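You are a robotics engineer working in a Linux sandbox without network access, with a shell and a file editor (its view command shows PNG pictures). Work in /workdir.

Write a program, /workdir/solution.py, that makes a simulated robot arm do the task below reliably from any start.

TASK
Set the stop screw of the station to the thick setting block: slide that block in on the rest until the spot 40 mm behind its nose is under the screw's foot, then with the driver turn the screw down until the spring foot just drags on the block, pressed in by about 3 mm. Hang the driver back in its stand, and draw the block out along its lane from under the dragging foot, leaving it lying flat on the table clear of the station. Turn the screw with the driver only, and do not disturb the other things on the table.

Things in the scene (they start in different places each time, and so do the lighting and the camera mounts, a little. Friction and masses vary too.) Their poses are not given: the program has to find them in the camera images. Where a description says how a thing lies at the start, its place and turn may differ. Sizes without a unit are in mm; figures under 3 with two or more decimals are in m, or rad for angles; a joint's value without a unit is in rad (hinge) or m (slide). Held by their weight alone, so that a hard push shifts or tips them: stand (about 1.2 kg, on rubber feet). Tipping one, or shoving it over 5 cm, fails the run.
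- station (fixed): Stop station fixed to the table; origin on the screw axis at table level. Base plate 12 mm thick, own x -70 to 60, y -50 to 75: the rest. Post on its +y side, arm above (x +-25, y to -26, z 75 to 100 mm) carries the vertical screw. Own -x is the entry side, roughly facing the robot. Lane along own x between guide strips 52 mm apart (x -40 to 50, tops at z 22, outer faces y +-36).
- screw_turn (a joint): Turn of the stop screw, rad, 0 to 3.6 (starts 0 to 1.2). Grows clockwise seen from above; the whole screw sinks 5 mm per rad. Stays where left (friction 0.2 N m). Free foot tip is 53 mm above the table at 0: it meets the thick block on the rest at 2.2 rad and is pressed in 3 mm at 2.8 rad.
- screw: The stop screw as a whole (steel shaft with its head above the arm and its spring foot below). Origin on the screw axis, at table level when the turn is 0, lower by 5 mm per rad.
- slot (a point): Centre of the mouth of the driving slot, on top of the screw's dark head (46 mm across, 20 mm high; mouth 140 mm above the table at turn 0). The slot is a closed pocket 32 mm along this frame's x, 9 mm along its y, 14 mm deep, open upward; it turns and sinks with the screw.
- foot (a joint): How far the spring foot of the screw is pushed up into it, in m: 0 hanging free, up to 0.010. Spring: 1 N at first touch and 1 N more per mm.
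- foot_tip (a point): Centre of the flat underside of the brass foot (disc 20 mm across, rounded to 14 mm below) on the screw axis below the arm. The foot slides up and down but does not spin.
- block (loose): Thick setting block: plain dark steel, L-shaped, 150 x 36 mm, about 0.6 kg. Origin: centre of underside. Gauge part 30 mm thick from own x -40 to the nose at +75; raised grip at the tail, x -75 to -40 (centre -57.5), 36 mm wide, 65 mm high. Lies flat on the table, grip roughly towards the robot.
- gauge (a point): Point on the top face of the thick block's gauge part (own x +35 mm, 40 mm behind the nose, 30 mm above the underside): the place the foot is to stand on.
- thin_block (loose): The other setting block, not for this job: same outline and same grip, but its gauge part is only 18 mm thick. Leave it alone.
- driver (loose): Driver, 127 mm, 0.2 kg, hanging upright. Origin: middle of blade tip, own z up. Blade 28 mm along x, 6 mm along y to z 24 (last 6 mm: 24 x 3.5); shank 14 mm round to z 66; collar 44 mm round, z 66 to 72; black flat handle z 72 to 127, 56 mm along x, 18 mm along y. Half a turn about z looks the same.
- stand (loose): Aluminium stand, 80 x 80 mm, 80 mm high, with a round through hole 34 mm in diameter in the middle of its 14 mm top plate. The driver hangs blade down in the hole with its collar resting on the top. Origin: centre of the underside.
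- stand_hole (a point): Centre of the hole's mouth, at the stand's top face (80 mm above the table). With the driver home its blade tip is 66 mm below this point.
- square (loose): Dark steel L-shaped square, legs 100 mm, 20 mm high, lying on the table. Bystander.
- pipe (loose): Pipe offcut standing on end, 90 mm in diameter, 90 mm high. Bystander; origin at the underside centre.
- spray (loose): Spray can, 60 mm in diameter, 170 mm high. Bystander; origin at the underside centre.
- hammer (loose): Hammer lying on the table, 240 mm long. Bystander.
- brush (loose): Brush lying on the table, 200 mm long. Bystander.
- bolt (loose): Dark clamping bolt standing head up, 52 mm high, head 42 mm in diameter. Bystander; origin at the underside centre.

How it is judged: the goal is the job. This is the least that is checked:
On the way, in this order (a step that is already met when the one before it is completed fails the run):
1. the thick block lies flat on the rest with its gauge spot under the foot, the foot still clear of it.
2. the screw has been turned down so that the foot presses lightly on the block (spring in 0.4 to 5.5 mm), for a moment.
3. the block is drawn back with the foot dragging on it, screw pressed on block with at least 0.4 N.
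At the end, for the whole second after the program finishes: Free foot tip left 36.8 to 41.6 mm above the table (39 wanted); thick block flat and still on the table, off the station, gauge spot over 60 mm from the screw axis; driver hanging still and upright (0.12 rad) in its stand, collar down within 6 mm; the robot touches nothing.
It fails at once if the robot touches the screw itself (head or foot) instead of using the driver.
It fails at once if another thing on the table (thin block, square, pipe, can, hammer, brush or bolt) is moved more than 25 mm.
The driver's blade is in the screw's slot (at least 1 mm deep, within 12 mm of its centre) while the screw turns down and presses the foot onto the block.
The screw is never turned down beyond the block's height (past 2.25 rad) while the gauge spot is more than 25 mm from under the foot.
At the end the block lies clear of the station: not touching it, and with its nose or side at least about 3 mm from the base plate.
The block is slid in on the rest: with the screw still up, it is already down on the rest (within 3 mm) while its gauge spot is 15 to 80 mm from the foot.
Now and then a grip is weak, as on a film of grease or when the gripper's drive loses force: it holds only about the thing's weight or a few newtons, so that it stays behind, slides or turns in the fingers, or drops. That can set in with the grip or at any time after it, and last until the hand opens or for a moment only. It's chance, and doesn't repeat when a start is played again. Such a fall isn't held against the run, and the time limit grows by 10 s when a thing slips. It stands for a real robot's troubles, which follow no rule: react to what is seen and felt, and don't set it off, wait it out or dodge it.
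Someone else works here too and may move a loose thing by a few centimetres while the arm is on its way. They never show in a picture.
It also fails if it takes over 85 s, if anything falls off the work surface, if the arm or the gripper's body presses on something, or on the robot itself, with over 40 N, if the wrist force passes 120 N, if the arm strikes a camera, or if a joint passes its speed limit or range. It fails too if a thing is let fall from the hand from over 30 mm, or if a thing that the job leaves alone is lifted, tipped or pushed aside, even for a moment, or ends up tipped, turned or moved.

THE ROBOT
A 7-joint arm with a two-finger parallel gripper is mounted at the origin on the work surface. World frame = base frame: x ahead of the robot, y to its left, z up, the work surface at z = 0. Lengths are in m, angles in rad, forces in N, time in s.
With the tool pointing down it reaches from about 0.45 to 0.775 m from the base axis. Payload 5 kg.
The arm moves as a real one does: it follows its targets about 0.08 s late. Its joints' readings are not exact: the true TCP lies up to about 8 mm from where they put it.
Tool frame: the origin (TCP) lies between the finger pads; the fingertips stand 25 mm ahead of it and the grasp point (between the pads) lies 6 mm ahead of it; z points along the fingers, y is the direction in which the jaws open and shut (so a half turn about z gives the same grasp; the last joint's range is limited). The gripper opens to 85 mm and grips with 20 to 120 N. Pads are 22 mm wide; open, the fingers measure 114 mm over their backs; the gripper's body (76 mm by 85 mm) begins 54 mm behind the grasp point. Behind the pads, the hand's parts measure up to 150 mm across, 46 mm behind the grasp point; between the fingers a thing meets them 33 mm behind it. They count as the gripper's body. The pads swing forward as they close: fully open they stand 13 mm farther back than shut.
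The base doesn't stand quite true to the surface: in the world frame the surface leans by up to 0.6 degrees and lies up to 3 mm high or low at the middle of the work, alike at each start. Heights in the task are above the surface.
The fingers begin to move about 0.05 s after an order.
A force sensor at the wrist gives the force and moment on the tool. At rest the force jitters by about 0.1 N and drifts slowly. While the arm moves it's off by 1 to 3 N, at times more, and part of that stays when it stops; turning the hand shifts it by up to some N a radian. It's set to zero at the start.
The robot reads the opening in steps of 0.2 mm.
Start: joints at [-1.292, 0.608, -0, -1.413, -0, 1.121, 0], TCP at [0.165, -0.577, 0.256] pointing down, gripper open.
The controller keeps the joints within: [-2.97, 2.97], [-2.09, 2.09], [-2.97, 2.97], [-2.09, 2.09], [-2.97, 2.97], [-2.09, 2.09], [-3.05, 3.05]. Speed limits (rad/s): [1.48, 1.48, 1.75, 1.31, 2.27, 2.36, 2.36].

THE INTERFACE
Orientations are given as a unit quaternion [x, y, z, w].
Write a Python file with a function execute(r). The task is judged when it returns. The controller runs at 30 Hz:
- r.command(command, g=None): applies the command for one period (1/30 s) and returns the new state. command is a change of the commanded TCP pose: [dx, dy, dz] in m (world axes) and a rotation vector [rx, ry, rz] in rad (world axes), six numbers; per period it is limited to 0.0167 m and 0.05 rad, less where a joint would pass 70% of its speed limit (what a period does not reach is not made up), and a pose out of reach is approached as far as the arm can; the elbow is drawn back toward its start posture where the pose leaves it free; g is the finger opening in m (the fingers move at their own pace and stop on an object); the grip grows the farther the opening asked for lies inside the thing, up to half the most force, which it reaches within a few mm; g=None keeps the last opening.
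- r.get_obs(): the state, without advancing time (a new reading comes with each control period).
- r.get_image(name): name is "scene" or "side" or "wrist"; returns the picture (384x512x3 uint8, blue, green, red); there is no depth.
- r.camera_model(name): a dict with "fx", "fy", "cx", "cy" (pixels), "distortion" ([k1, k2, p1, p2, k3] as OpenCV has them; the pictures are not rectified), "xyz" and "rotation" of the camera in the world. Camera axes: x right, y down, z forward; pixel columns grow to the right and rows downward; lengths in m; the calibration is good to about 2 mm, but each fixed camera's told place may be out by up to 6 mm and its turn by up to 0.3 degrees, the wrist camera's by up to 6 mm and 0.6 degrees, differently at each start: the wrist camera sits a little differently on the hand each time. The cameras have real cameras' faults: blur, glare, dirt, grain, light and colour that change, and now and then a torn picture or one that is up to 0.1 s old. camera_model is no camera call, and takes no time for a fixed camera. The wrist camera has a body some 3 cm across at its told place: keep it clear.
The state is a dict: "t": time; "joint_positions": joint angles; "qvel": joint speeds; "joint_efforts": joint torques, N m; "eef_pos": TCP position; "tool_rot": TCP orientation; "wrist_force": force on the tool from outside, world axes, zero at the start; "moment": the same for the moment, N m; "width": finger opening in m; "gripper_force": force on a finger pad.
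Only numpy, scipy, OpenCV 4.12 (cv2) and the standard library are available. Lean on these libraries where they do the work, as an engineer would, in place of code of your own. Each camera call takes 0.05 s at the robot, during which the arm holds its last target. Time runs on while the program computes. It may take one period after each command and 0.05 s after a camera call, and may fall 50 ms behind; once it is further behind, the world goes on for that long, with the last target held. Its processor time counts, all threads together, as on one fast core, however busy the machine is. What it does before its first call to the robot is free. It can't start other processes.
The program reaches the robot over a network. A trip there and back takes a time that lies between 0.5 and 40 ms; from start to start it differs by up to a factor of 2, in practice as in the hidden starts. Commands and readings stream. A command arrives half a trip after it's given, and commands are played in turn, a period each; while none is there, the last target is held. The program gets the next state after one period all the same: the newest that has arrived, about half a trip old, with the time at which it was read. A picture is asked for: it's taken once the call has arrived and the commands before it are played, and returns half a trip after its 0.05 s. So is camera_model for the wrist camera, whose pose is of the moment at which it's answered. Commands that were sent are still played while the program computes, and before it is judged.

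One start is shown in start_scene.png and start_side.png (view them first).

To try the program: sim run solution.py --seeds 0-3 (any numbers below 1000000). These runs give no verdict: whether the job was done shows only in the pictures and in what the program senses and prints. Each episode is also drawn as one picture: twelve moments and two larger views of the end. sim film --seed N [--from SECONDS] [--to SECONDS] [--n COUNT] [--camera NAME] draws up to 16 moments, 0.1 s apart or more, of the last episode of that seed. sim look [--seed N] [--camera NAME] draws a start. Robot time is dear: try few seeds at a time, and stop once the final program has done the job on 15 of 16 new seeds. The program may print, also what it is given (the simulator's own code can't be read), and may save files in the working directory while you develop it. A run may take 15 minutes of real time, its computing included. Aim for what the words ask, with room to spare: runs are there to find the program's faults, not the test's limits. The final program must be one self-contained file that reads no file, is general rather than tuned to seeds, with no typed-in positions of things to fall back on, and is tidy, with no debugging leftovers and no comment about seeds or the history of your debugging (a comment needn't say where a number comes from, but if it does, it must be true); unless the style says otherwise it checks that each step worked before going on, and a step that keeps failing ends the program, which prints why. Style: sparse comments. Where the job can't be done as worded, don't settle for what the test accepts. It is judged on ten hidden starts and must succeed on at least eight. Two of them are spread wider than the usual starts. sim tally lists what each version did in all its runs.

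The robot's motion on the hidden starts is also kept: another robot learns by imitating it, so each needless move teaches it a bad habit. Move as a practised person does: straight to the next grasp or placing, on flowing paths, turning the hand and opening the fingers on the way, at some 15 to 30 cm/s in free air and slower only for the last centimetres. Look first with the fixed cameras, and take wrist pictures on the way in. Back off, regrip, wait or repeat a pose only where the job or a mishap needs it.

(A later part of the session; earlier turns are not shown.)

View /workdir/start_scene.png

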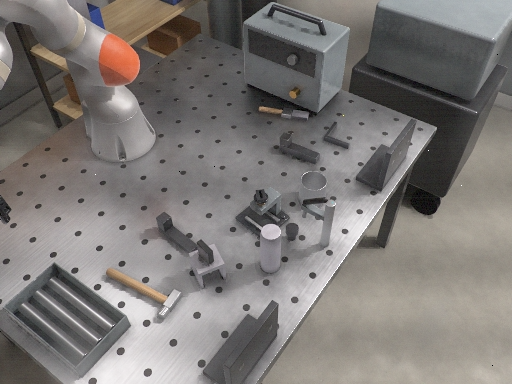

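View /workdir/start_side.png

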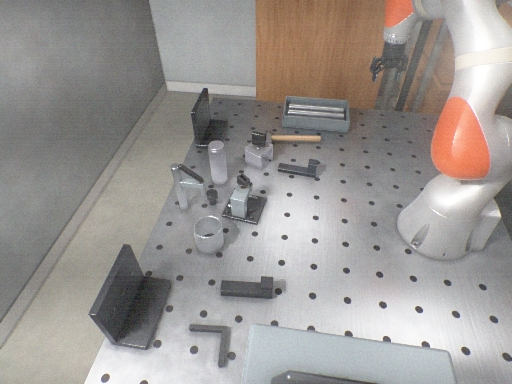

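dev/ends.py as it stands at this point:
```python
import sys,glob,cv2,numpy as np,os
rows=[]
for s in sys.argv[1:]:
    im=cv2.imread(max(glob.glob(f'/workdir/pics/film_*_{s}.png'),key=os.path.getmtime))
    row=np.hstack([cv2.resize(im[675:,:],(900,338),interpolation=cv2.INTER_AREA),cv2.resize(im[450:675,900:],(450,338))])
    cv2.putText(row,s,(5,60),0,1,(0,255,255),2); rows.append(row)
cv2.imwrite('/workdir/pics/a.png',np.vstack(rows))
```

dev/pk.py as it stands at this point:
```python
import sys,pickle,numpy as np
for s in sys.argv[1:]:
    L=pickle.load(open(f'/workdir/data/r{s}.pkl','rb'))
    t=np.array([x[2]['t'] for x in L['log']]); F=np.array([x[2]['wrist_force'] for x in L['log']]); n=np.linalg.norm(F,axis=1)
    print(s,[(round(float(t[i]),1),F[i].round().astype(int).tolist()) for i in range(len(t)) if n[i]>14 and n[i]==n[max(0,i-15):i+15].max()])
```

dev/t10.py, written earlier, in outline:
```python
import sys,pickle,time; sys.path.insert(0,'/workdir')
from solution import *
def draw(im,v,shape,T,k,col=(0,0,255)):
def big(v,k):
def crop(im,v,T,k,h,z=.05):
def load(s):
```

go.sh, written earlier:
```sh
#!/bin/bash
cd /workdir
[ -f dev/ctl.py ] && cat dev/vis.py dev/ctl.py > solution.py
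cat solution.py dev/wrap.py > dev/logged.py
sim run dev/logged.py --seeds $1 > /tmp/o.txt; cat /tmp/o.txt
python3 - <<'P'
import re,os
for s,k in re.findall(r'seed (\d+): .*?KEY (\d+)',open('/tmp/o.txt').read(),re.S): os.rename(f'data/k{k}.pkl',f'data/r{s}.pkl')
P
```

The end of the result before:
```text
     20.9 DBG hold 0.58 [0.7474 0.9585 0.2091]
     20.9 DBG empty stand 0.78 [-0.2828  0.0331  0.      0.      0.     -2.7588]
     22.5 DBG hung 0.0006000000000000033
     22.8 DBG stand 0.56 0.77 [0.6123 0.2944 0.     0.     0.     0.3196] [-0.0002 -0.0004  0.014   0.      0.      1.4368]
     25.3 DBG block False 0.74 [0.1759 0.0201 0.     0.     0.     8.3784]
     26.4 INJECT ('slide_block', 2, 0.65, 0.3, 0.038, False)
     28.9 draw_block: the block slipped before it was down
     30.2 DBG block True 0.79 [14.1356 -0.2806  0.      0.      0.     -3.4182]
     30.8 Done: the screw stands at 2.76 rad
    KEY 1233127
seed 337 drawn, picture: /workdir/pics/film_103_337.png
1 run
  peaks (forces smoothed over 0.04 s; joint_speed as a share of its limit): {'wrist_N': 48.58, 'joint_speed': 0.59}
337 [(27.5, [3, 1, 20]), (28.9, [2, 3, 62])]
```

```bash
cd /workdir; diff <(grep -v "print('DBG" dev/solution_dbg.py) solution.py; sim run solution.py --seeds 400-405 && python3 dev/ends.py 400 401 402 403 404 405
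```

```text
1330c1330
<         fit, found = best_fit(DRIVER, starts, views, np.eye(6)[[1, 2, 3]])
---
>         fit, _ = best_fit(DRIVER, starts, views, np.eye(6)[[1, 2, 3]])
seed 400: ran (35.32 s, 0.92 s of it while the program computed)
  peaks (forces smoothed over 0.04 s; joint_speed as a share of its limit): {'wrist_N': 47.12, 'joint_speed': 0.58}
  printed:
    set_screw: the driver slipped or met something on the way
    Done: the screw stands at 2.79 rad
seed 401: ran (32.35 s, 0.99 s of it while the program computed)
  peaks (forces smoothed over 0.04 s; joint_speed as a share of its limit): {'wrist_N': 12.42, 'joint_speed': 0.59}; upsets: ['block was moved 19 mm at 4.0 s']
  printed:
    Done: the screw stands at 2.77 rad
seed 402: ran (31.9 s, 0.86 s of it while the program computed)
  peaks (forces smoothed over 0.04 s; joint_speed as a share of its limit): {'wrist_N': 13.13, 'joint_speed': 0.52}; upsets: ['block was moved 20 mm at 1.7 s']
  printed:
    Done: the screw stands at 2.83 rad
seed 403: ran (36.84 s, 1.31 s of it while the program computed)
  peaks (forces smoothed over 0.04 s; joint_speed as a share of its limit): {'wrist_N': 8.13, 'joint_speed': 0.56}; upsets: ['block was moved 28 mm at 3.8 s']
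  printed:
    draw_block: the block slipped or jammed in the lane
    Done: the screw stands at 2.76 rad
seed 404: ran (31.77 s, 0.68 s of it while the program computed)
  peaks (forces smoothed over 0.04 s; joint_speed as a share of its limit): {'wrist_N': 8.06, 'joint_speed': 0.57}; upsets: ['block was moved 27 mm at 3.9 s']
  printed:
    Done: the screw stands at 2.76 rad
seed 405: ran (32.97 s, 1.06 s of it while the program computed)
  peaks (forces smoothed over 0.04 s; joint_speed as a share of its limit): {'wrist_N': 14.37, 'joint_speed': 0.58}
  printed:
    Done: the screw stands at 2.80 rad
seed 400 drawn, picture: /workdir/pics/film_109_400.png
seed 401 drawn, picture: /workdir/pics/film_109_401.png
seed 402 drawn, picture: /workdir/pics/film_109_402.png
seed 403 drawn, picture: /workdir/pics/film_109_403.png
seed 404 drawn, picture: /workdir/pics/film_109_404.png
seed 405 drawn, picture: /workdir/pics/film_109_405.png
6 run
```

View /workdir/pics/a.png

```bash
cd /workdir; sim film --seed 400 --from 12.5 --to 18.5 --n 16 --camera wrist; sim film --seed 403 --from 28 --to 35 --n 16 --camera wrist; sim tally | tail -1
```

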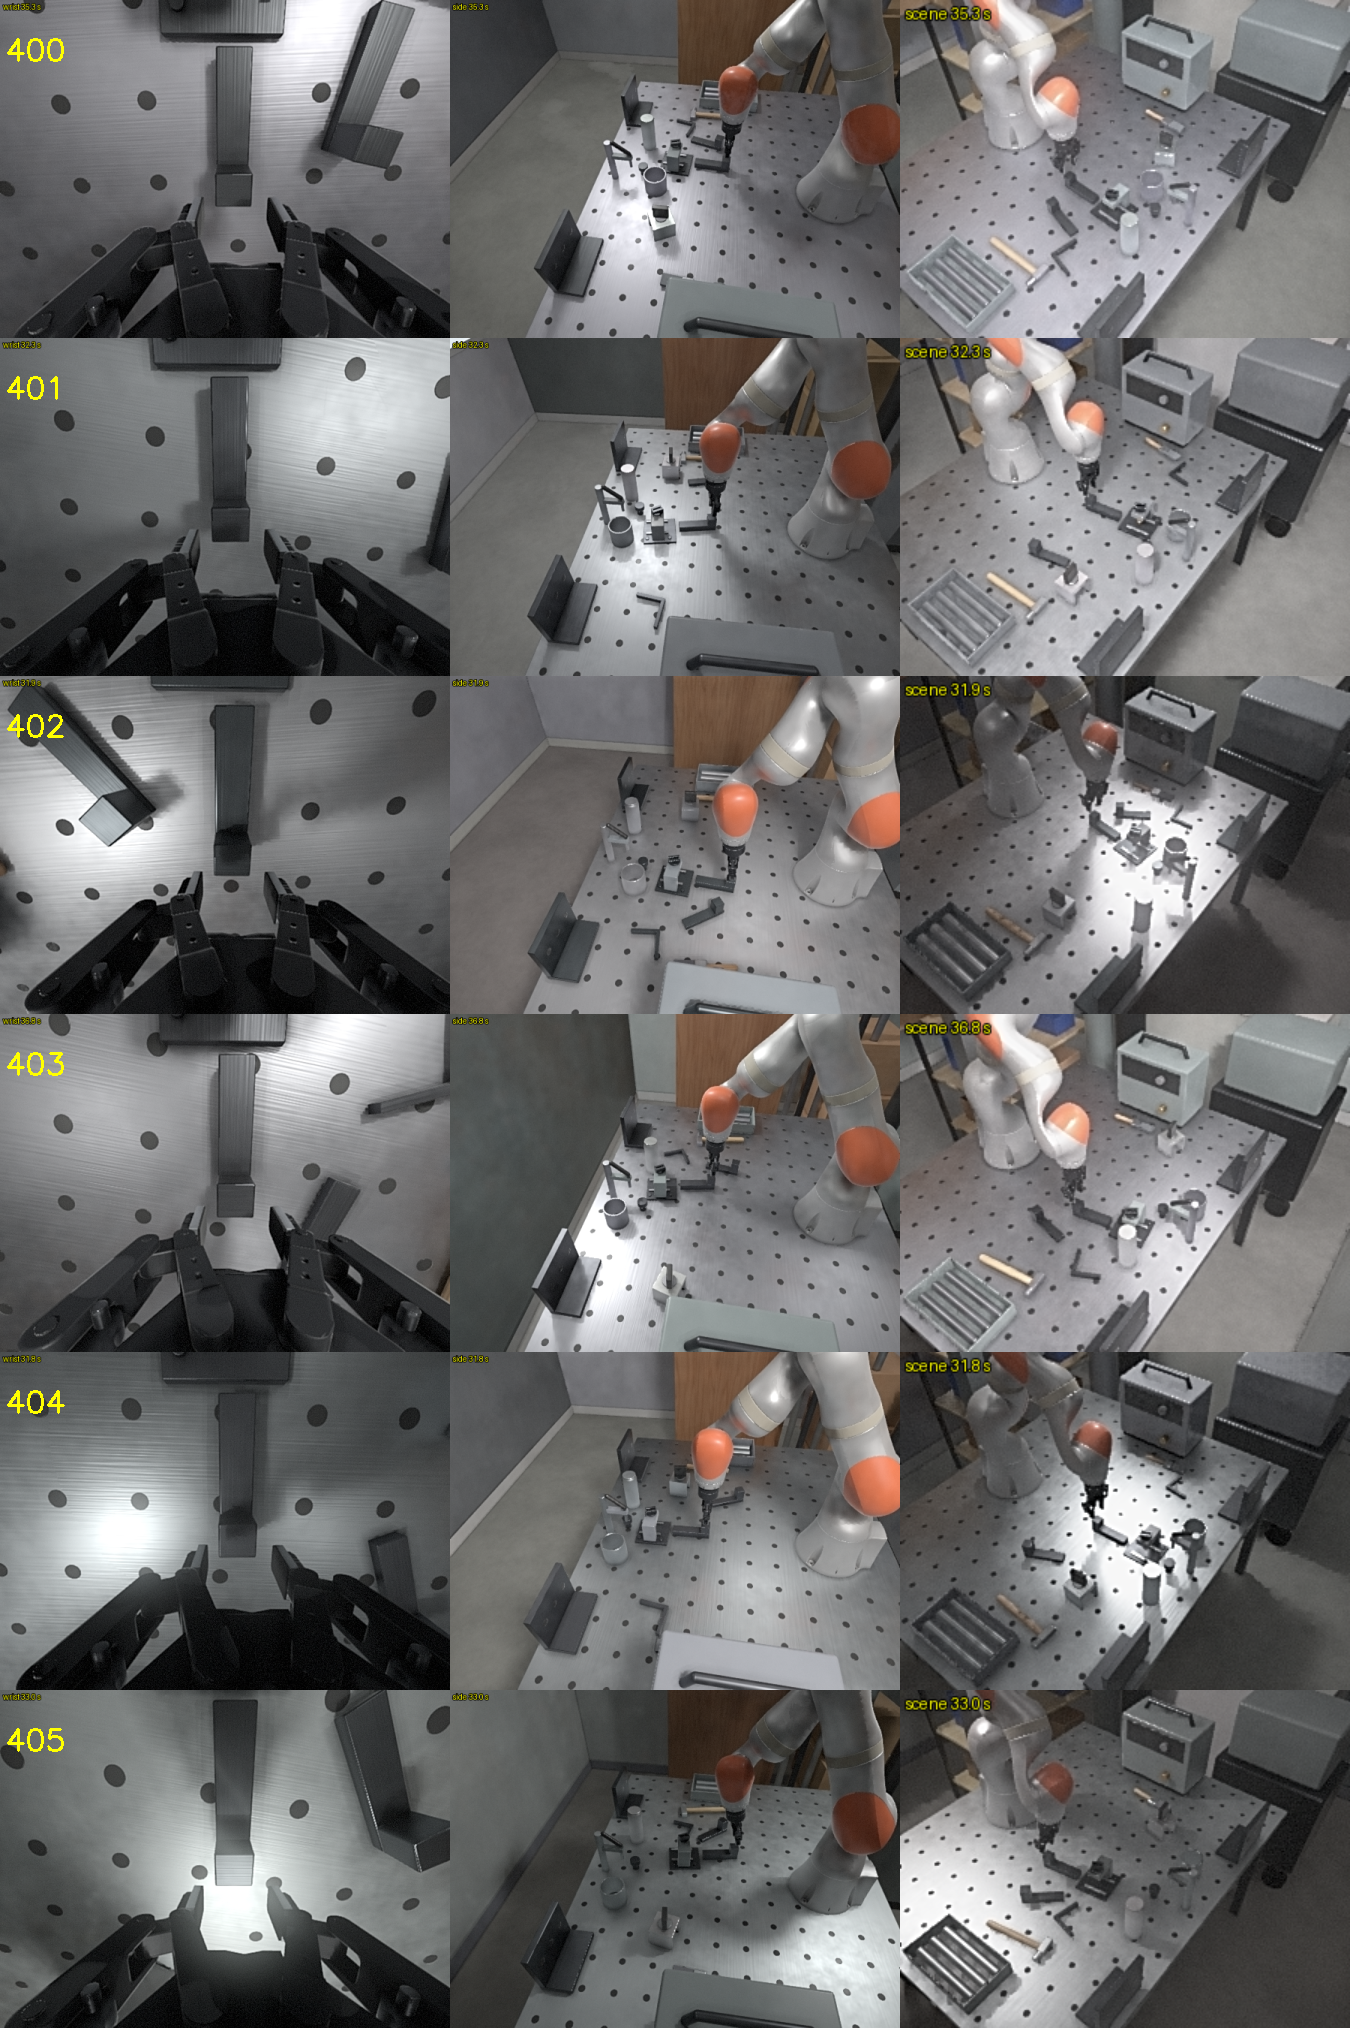

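```text
picture: /workdir/pics/part_9_400.png
picture: /workdir/pics/part_10_403.png
version 22, solution.py as it stands: 6 runs, on seeds 400-405; peak wrist force 47 N, highest fall 0 mm, largest shift of a thing to be left alone 0 mm
```

View /workdir/pics/part_9_400.png

View /workdir/pics/part_10_403.png

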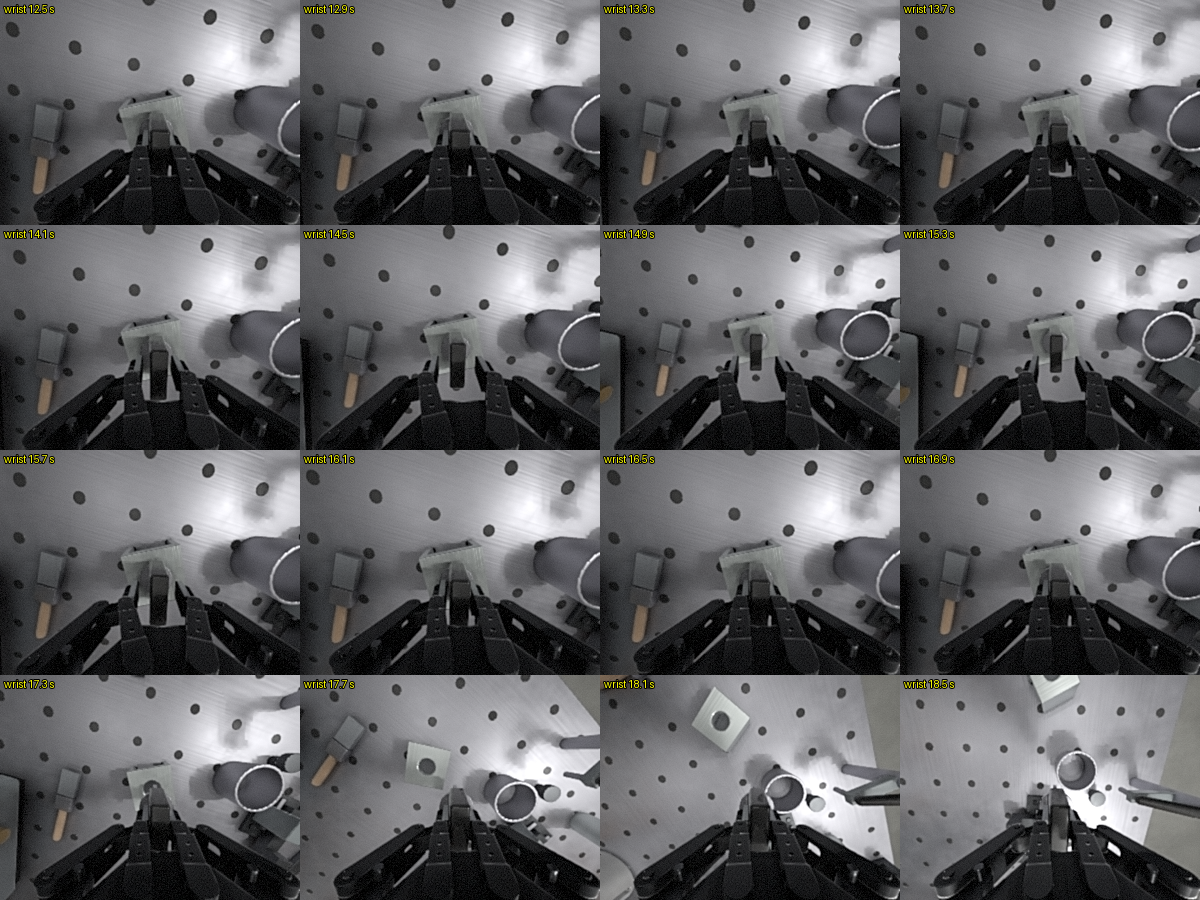

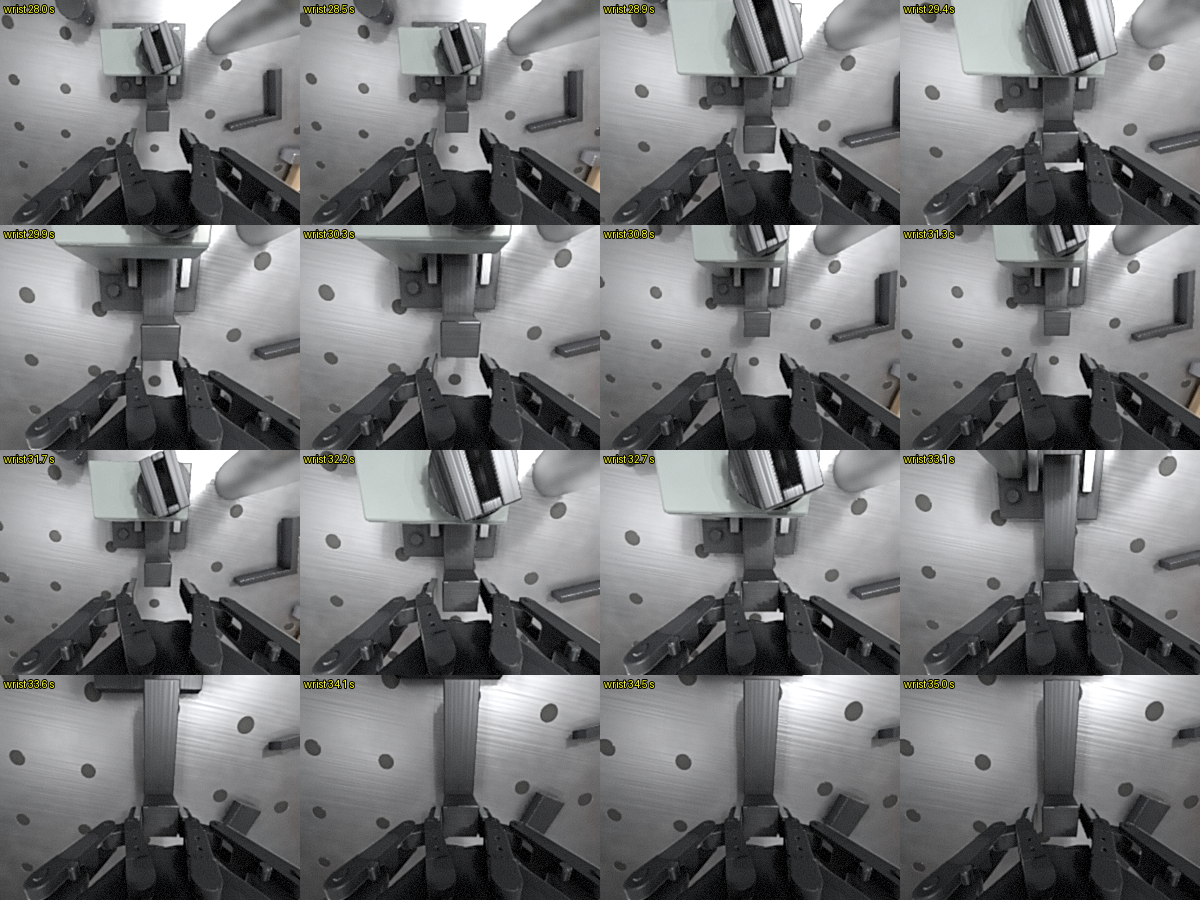

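```bash
cd /workdir; sim run solution.py --seeds 406-410 && python3 dev/ends.py 406 407 408 409 410
```

```text
seed 406: ran (36.83 s, 0.89 s of it while the program computed)
  peaks (forces smoothed over 0.04 s; joint_speed as a share of its limit): {'wrist_N': 11.39, 'joint_speed': 0.59}
  printed:
    insert_block: the block slipped or met something on the way
    Done: the screw stands at 2.77 rad
seed 407: ran (33.44 s, 0.91 s of it while the program computed)
  peaks (forces smoothed over 0.04 s; joint_speed as a share of its limit): {'wrist_N': 59.53, 'joint_speed': 0.59}
  printed:
    Done: the screw stands at 2.78 rad
seed 408: ran (29.27 s, 0.72 s of it while the program computed)
  peaks (forces smoothed over 0.04 s; joint_speed as a share of its limit): {'wrist_N': 7.89, 'joint_speed': 0.58}; upsets: ['block was moved 26 mm at 2.1 s']
  printed:
    Done: the screw stands at 2.83 rad
seed 409: ran (30.52 s, 0.94 s of it while the program computed)
  peaks (forces smoothed over 0.04 s; joint_speed as a share of its limit): {'wrist_N': 11.41, 'joint_speed': 0.6}
  printed:
    Done: the screw stands at 2.79 rad
seed 410: ran (31.05 s, 1.29 s of it while the program computed)
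  peaks (forces smoothed over 0.04 s; joint_speed as a share of its limit): {'wrist_N': 15.24, 'joint_speed': 0.6}
  printed:
    draw_block: the block slipped before it was down
    Done: the screw stands at 2.83 rad
seed 406 drawn, picture: /workdir/pics/film_114_406.png
seed 407 drawn, picture: /workdir/pics/film_114_407.png
seed 408 drawn, picture: /workdir/pics/film_114_408.png
seed 409 drawn, picture: /workdir/pics/film_114_409.png
seed 410 drawn, picture: /workdir/pics/film_114_410.png
5 run
```

View /workdir/pics/a.png

```bash
cd /workdir; sim tally | tail -1; sim film --seed 407 --from 13 --to 32 --n 16 --camera wrist; sim film --seed 410 --from 26 --to 31 --n 16 --camera wrist
```

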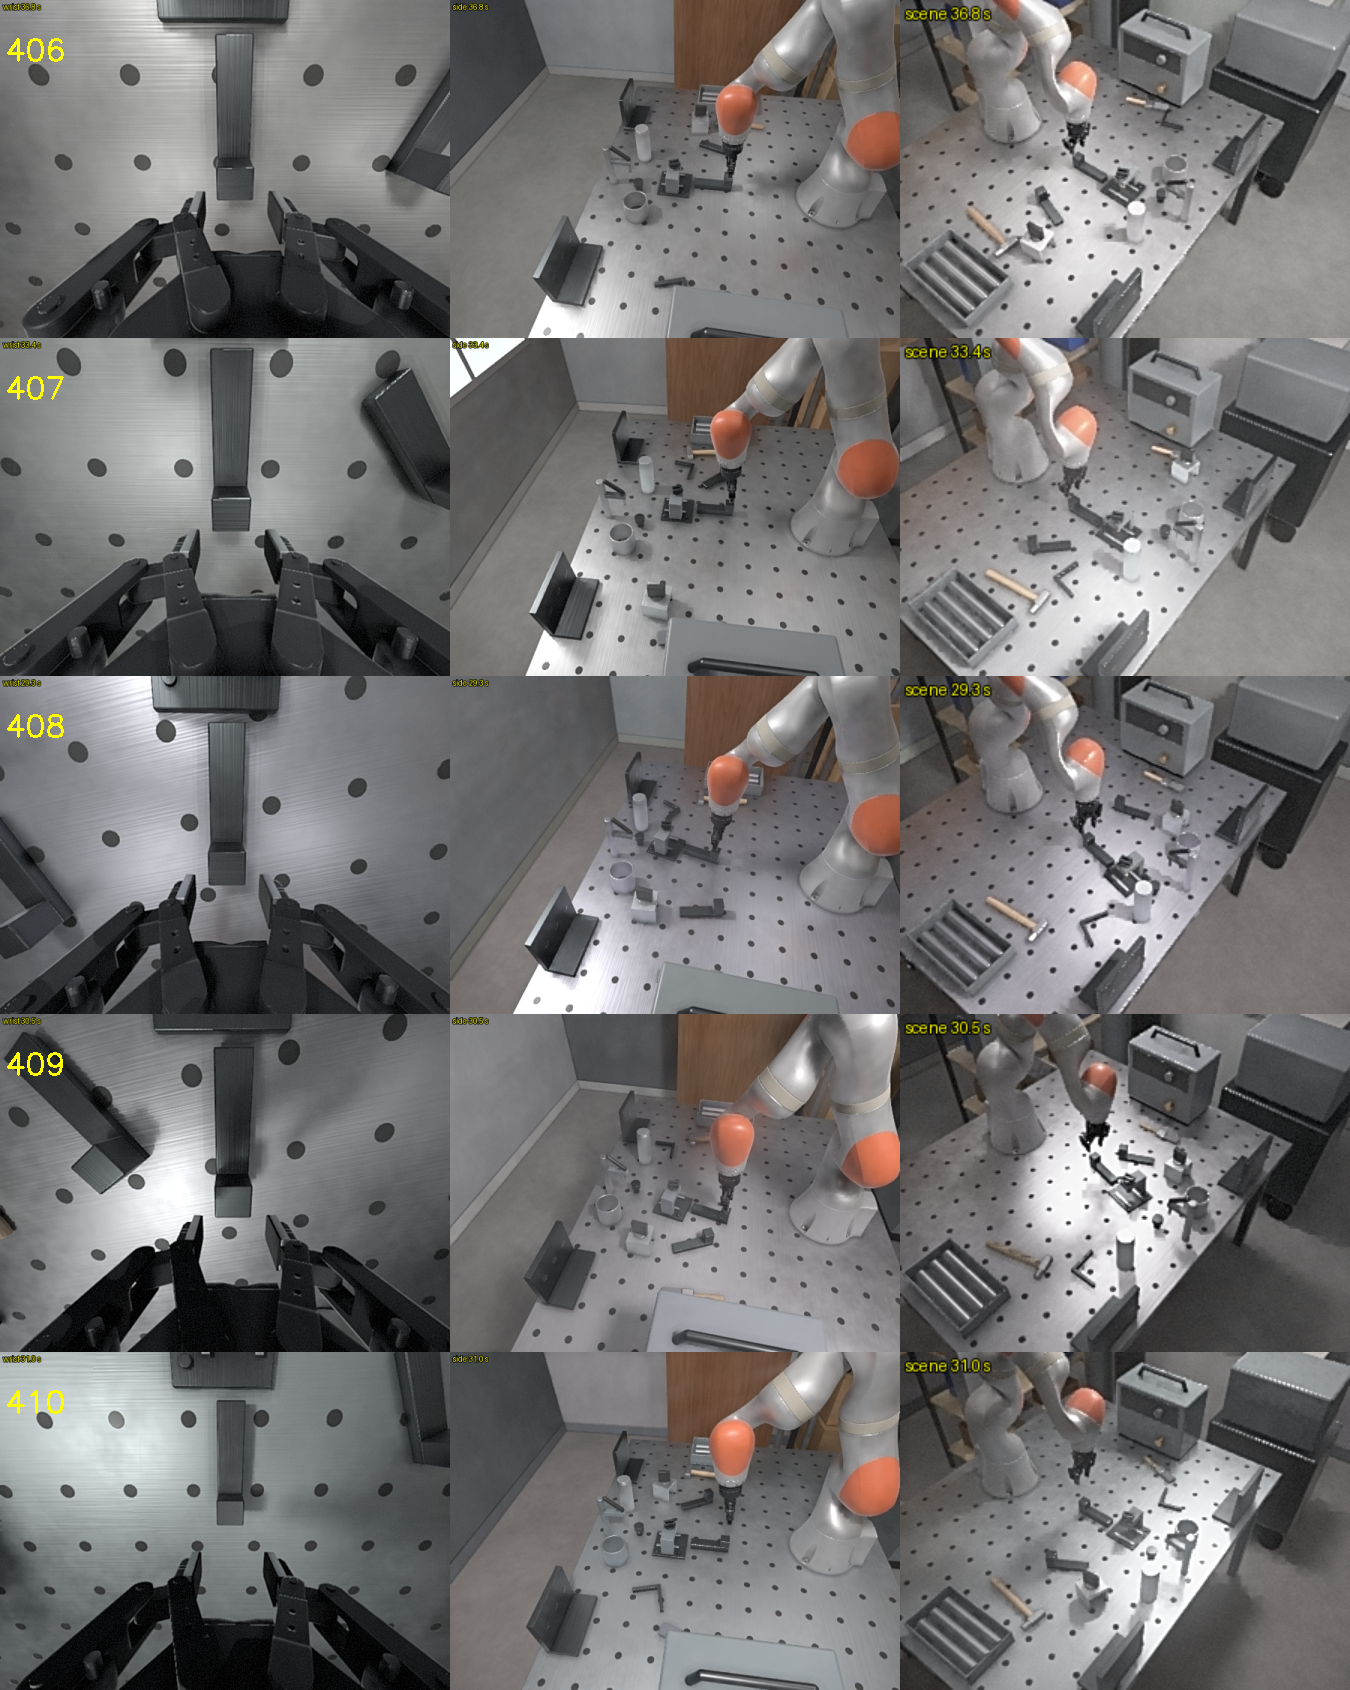

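```text
version 22, solution.py as it stands: 11 runs, on seeds 400-410; peak wrist force 60 N, highest fall 1 mm, largest shift of a thing to be left alone 0 mm
picture: /workdir/pics/part_11_407.png
picture: /workdir/pics/part_12_410.png
```

View /workdir/pics/part_11_407.png

View /workdir/pics/part_12_410.png

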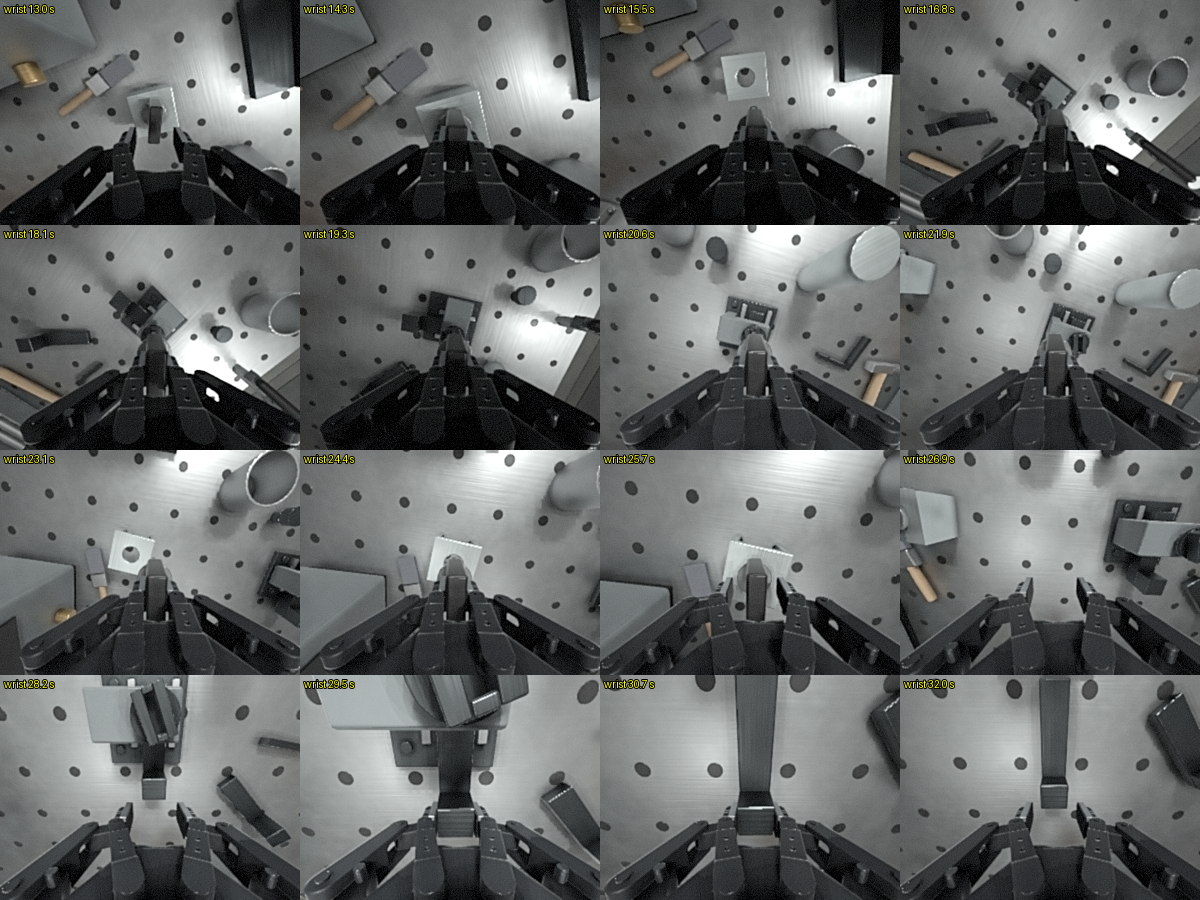

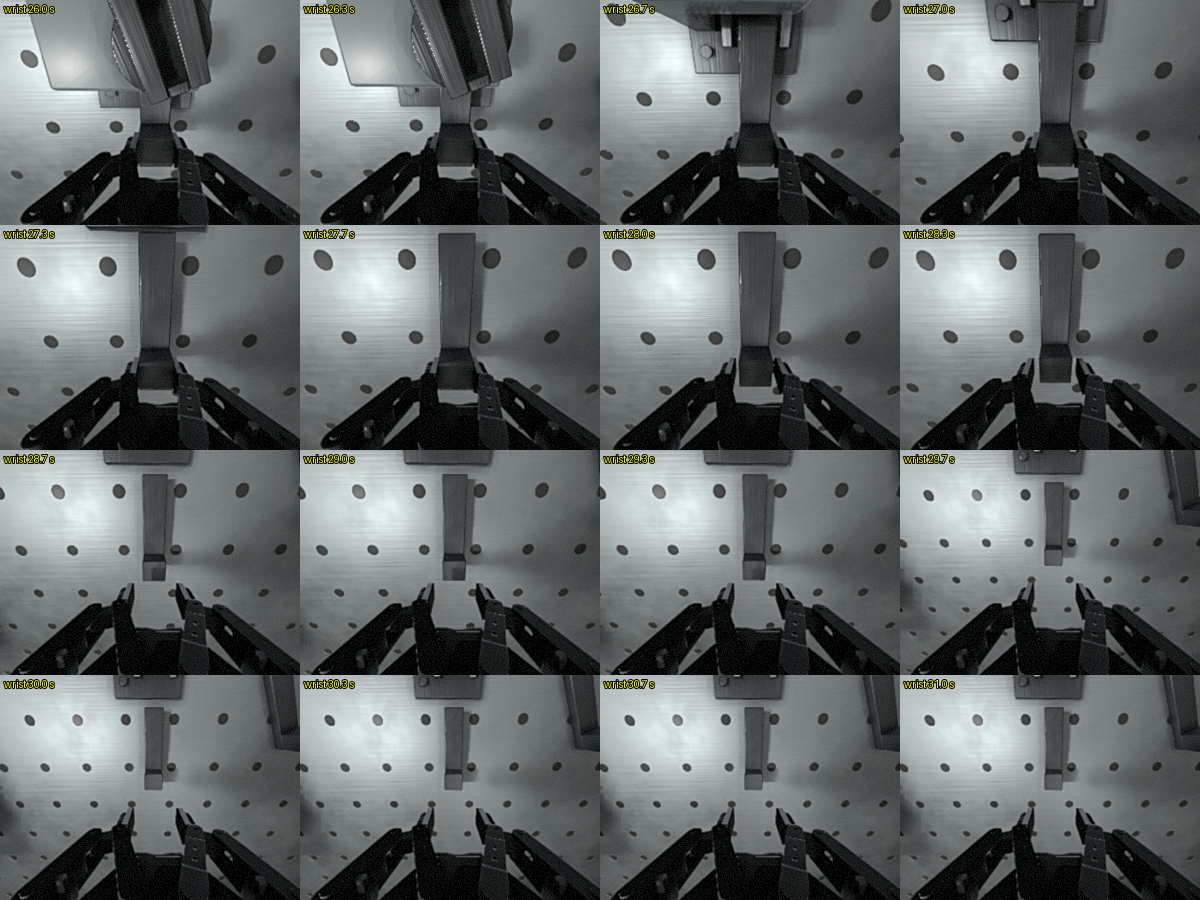

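```bash
cd /workdir; sim run solution.py --seeds 411-415 && python3 dev/ends.py 411 412 413 414 415; dev/go.sh 407 "" | grep -v DBG; cd dev; python3 pk.py 407
```

```text
seed 411: ran (35.55 s, 1.27 s of it while the program computed)
  peaks (forces smoothed over 0.04 s; joint_speed as a share of its limit): {'wrist_N': 7.72, 'joint_speed': 0.57}; upsets: ['block was moved 29 mm at 2.6 s']
  printed:
    set_screw: the driver slipped or met something on the way
    draw_block: the block slipped or jammed in the lane
    Done: the screw stands at 2.76 rad
seed 412: ran (30.72 s, 0.73 s of it while the program computed)
  peaks (forces smoothed over 0.04 s; joint_speed as a share of its limit): {'wrist_N': 9.7, 'joint_speed': 0.6}
  printed:
    Done: the screw stands at 2.79 rad
seed 413: ran (34.03 s, 1.18 s of it while the program computed)
  peaks (forces smoothed over 0.04 s; joint_speed as a share of its limit): {'wrist_N': 8.9, 'joint_speed': 0.58}; upsets: ['block was moved 29 mm at 2.2 s']
  printed:
    draw_block: the block slipped before it was down
    Done: the screw stands at 2.80 rad
seed 414: ran (6.83 s, 0.94 s of it while the program computed)
  peaks (forces smoothed over 0.04 s; joint_speed as a share of its limit): {'wrist_N': 2.3, 'joint_speed': 0.3}
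  printed:
    insert_block: the block is not seen
    insert_block: the block is not seen
    insert_block: the block is not seen
    insert_block: the block is not seen
    insert_block: the block is not seen
    Stopped: insert_block keeps failing: the block is not seen
seed 415: ran (29.05 s, 0.91 s of it while the program computed)
  peaks (forces smoothed over 0.04 s; joint_speed as a share of its limit): {'wrist_N': 10.28, 'joint_speed': 0.58}
  printed:
    Done: the screw stands at 2.87 rad
seed 411 drawn, picture: /workdir/pics/film_119_411.png
seed 412 drawn, picture: /workdir/pics/film_119_412.png
seed 413 drawn, picture: /workdir/pics/film_119_413.png
seed 414 drawn, picture: /workdir/pics/film_119_414.png
seed 415 drawn, picture: /workdir/pics/film_119_415.png
5 run
seed 407: ran (33.55 s, 0.95 s of it while the program computed)
  peaks (forces smoothed over 0.04 s; joint_speed as a share of its limit): {'wrist_N': 12.29, 'joint_speed': 0.59}
  printed:
     32.2 Done: the screw stands at 2.80 rad
    KEY 1234290
seed 407 drawn, picture: /workdir/pics/film_120_407.png
1 run
407 []
```

View /workdir/pics/a.png

View /workdir/pics/film_119_414.png

```bash
cd /workdir; sim tally | tail -2; dev/go.sh 414 ""
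```

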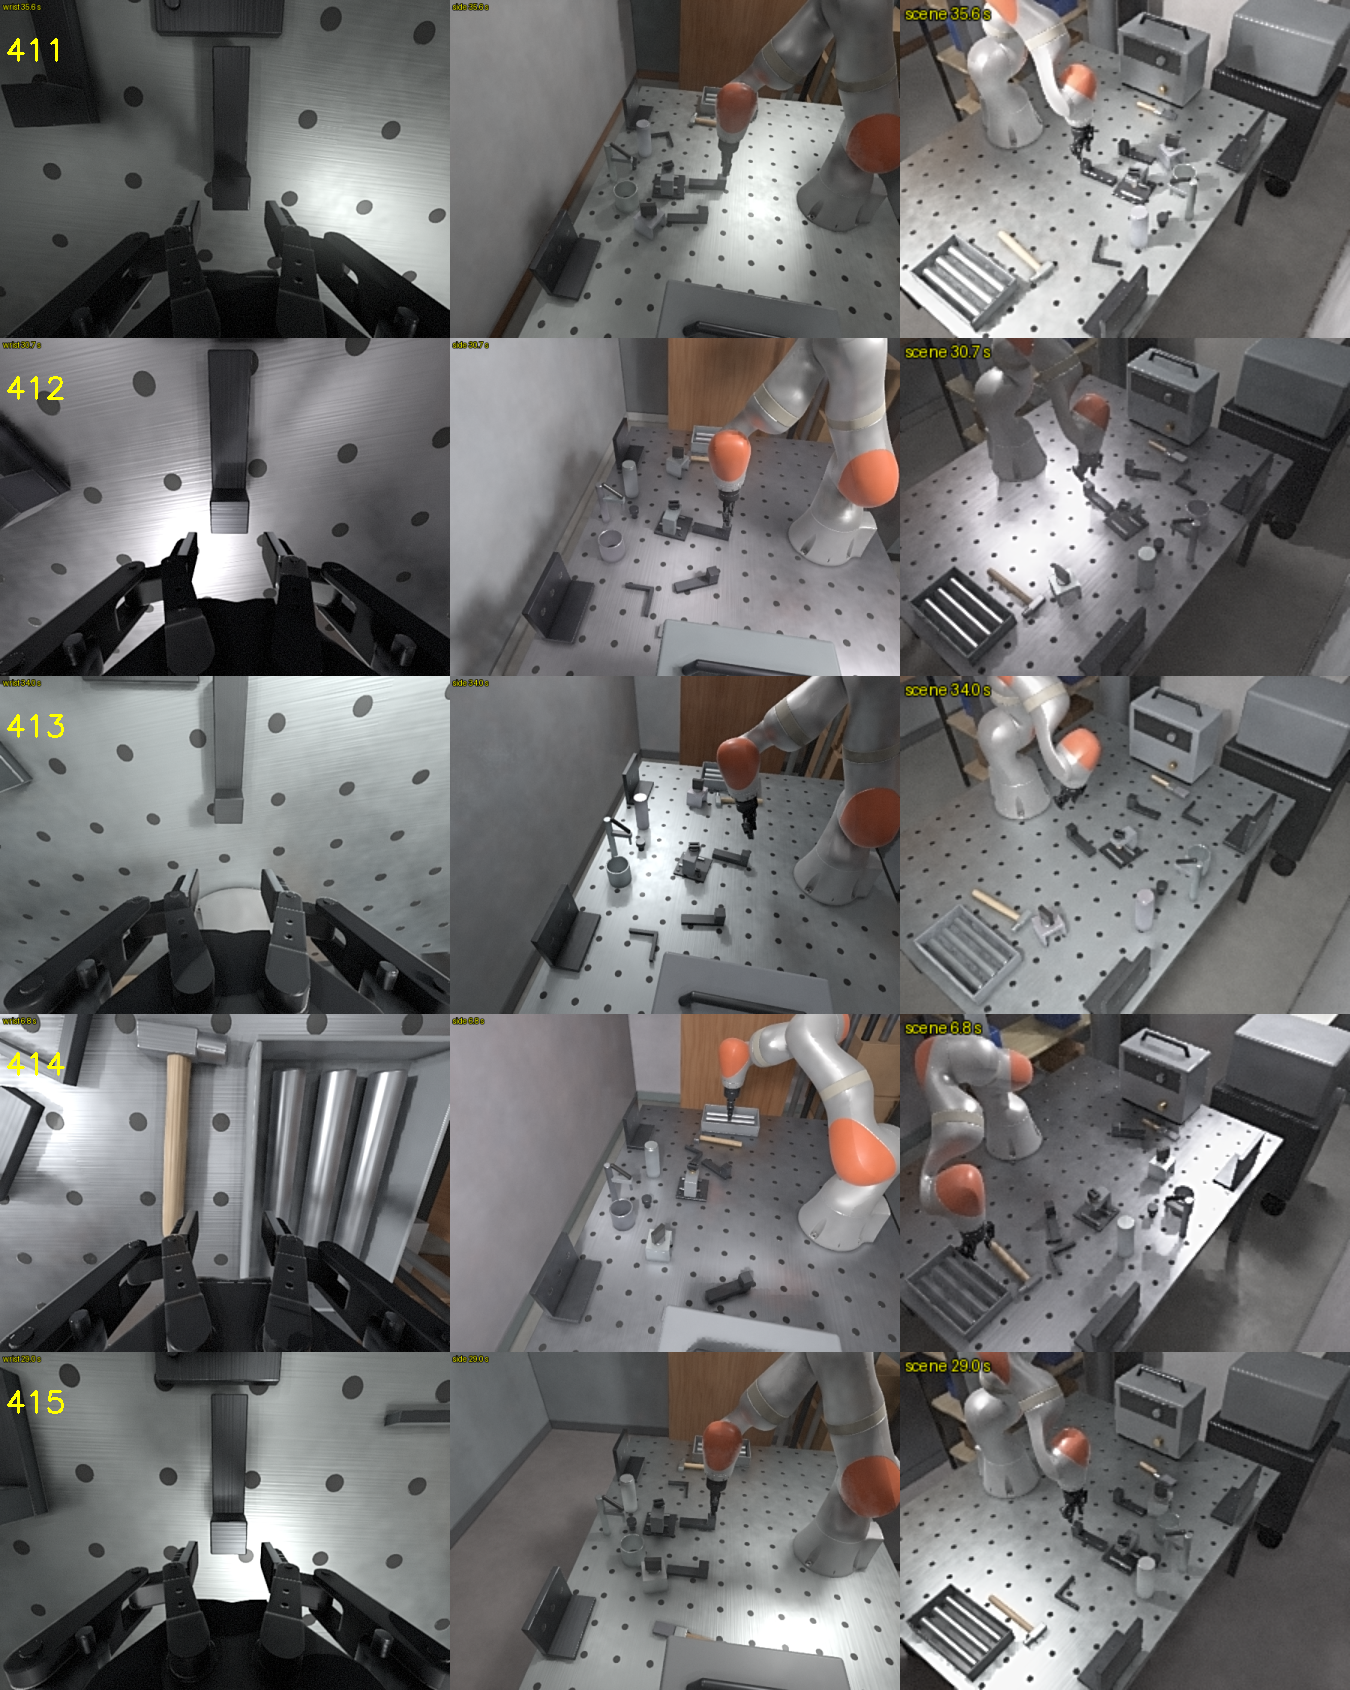

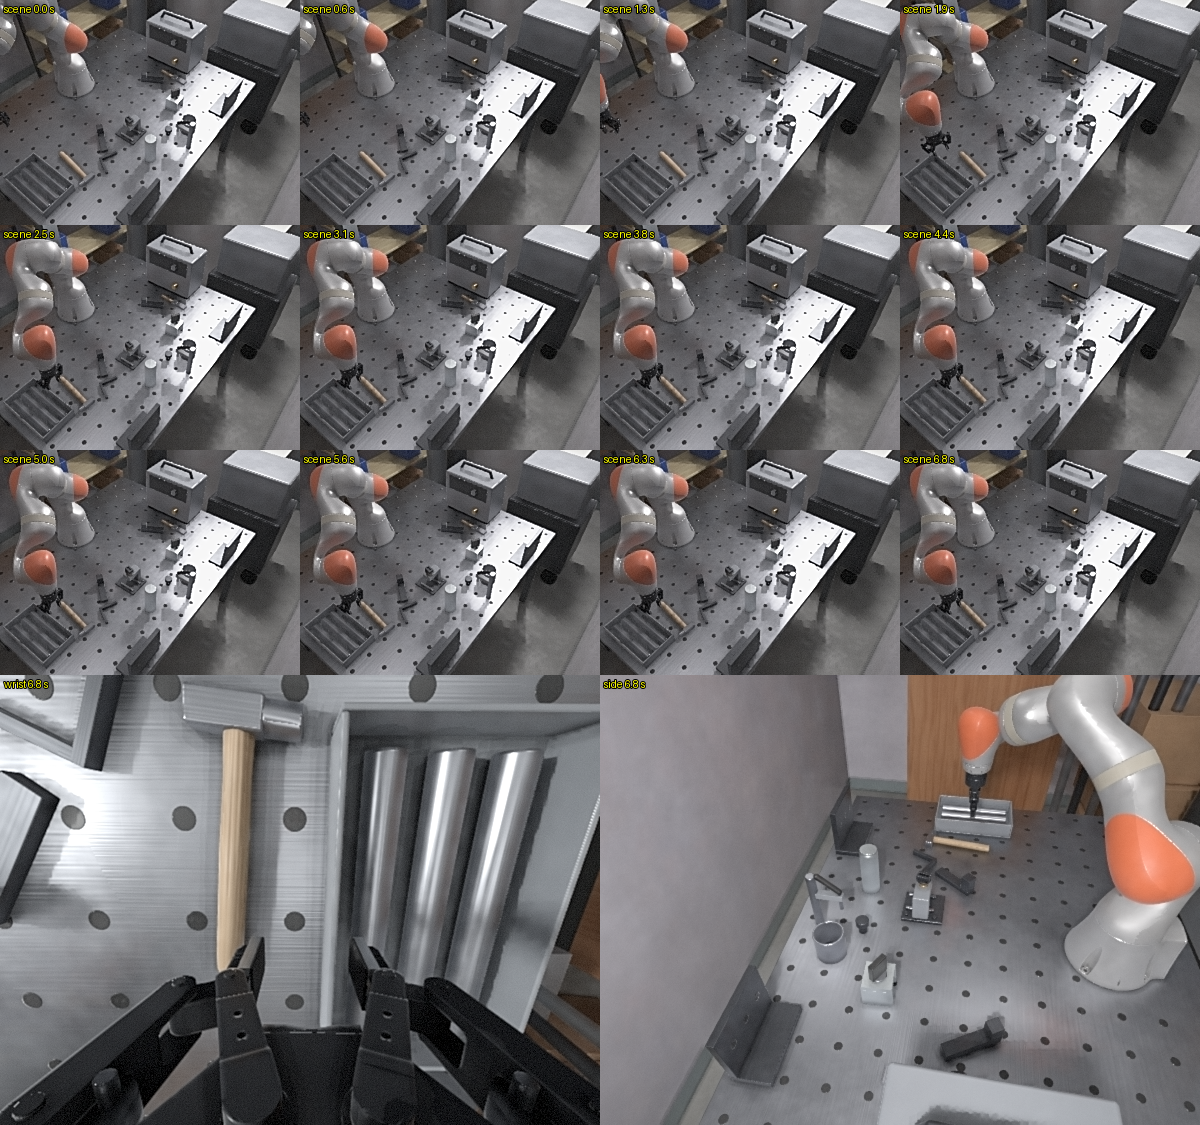

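```text
version 22, solution.py as it stands: 16 runs, on seeds 400-415; peak wrist force 60 N, highest fall 3 mm, largest shift of a thing to be left alone 0 mm
version 23, dev/logged.py: 1 runs, on seeds 407; peak wrist force 12 N, highest fall 0 mm, largest shift of a thing to be left alone 0 mm
seed 414: ran (6.92 s, 1.03 s of it while the program computed)
  peaks (forces smoothed over 0.04 s; joint_speed as a share of its limit): {'wrist_N': 2.3, 'joint_speed': 0.3}
  printed:
      0.5 DBG stand 0.71 0.67 [0.6336 0.2335 0.     0.     0.     0.0709] [-0.0005 -0.0004  0.014   0.      0.      1.0011]
      0.7 DBG blocks [1.2021 1.1433 1.1389]
      0.7 DBG turn 0.345 0.68
      2.6 DBG block False 0.36 [ -62.4382   45.9078    0.        0.        0.     -145.0171]
      2.7 DBG block True 0.43 [  -8.3361 -129.8923    0.        0.        0.       -3.1719]
      2.7 insert_block: the block is not seen
      3.4 DBG block True 0.45 [  -7.5658 -130.2089    0.        0.        0.        4.5057]
      3.4 insert_block: the block is not seen
      4.2 DBG block True 0.45 [  -7.8774 -130.2263    0.        0.        0.        6.3908]
      4.2 insert_block: the block is not seen
      4.9 DBG block True 0.46 [  -7.7987 -130.2676    0.        0.        0.        7.4358]
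      4.9 insert_block: the block is not seen
      5.6 DBG block True 0.45 [  -8.0766 -130.1399    0.        0.        0.        5.1045]
      5.6 insert_block: the block is not seen
      5.6 Stopped: insert_block keeps failing: the block is not seen
    KEY 1268552
seed 414 drawn, picture: /workdir/pics/film_121_414.png
1 run
```

```bash
cd /workdir/dev; python3 - <<'P'
from t10 import *
np.set_printoptions(precision=3)
L,cal=load(414); v=L['vars']
vs=[View(np.mean([p[1] for p in L['pics'][:4] if p[0]==n],0),L[n],v['camera_poses'][n],True) for n in ('scene','side')]
print('chosen',v['block'][:2,3],'thin',v['thin'][:2,3])
for name,sh in (('thick',THICK),('thin',THIN)):
    for k,T in enumerate(likely_poses(sh,vs,MIDDLE,RANGE,np.arange(-1.3,1.31,.1),8)):
        st=[T@pose((0,y,0)) for y in (-.004,0,.004)]
        print(name,k,T[:2,3],'%.2f %.2f'%(best_fit(THICK,st,vs)[1],best_fit(THIN,st,vs)[1]))
print('wider',[(T[:2,3],round(best_fit(THICK,[T],vs)[1],2)) for T in likely_poses(THICK,vs,np.array([.36,.42]),.12,np.arange(-1.6,1.61,.1),2)])
P
cd ..; grep -nE 'DBG|seed|open\(|^import|^from' solution.py; wc -l solution.py; sim tally | grep 'as it stands'
```

```text
chosen [ 0.489 -0.51 ] thin [ 0.469 -0.236]
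thick 0 [ 0.492 -0.508] 0.46 0.41
thick 1 [ 0.496 -0.468] 0.44 0.38
thick 2 [ 0.42 -0.46] 0.40 0.40
thick 3 [ 0.5   -0.436] 0.34 0.46
thick 4 [0.384 0.34 ] 0.61 0.64
thick 5 [ 0.472 -0.236] 0.61 0.74
thick 6 [ 0.4   -0.424] 0.29 0.42
thick 7 [0.732 0.02 ] 0.41 0.40
thin 0 [ 0.468 -0.232] 0.61 0.74
thin 1 [ 0.492 -0.44 ] 0.39 0.50
thin 2 [ 0.492 -0.508] 0.46 0.41
thin 3 [0.38  0.336] 0.61 0.64
thin 4 [ 0.396 -0.432] 0.30 0.42
thin 5 [0.732 0.02 ] 0.41 0.40
thin 6 [ 0.416 -0.508] 0.40 0.37
thin 7 [0.832 0.116] 0.33 0.32
wider [(array([0.384, 0.34 ]), np.float64(0.61)), (array([0.412, 0.308]), np.float64(0.31))]
6:import cv2
7:import numpy as np
8:from numpy.linalg import inv, norm
9:from scipy.ndimage import convolve1d
10:from scipy.optimize import least_squares
11:from scipy.spatial.transform import Rotation as Rot
1348 solution.py
version 22, solution.py as it stands: 16 runs, on seeds 400-415; peak wrist force 60 N, highest fall 3 mm, largest shift of a thing to be left alone 0 mm
```

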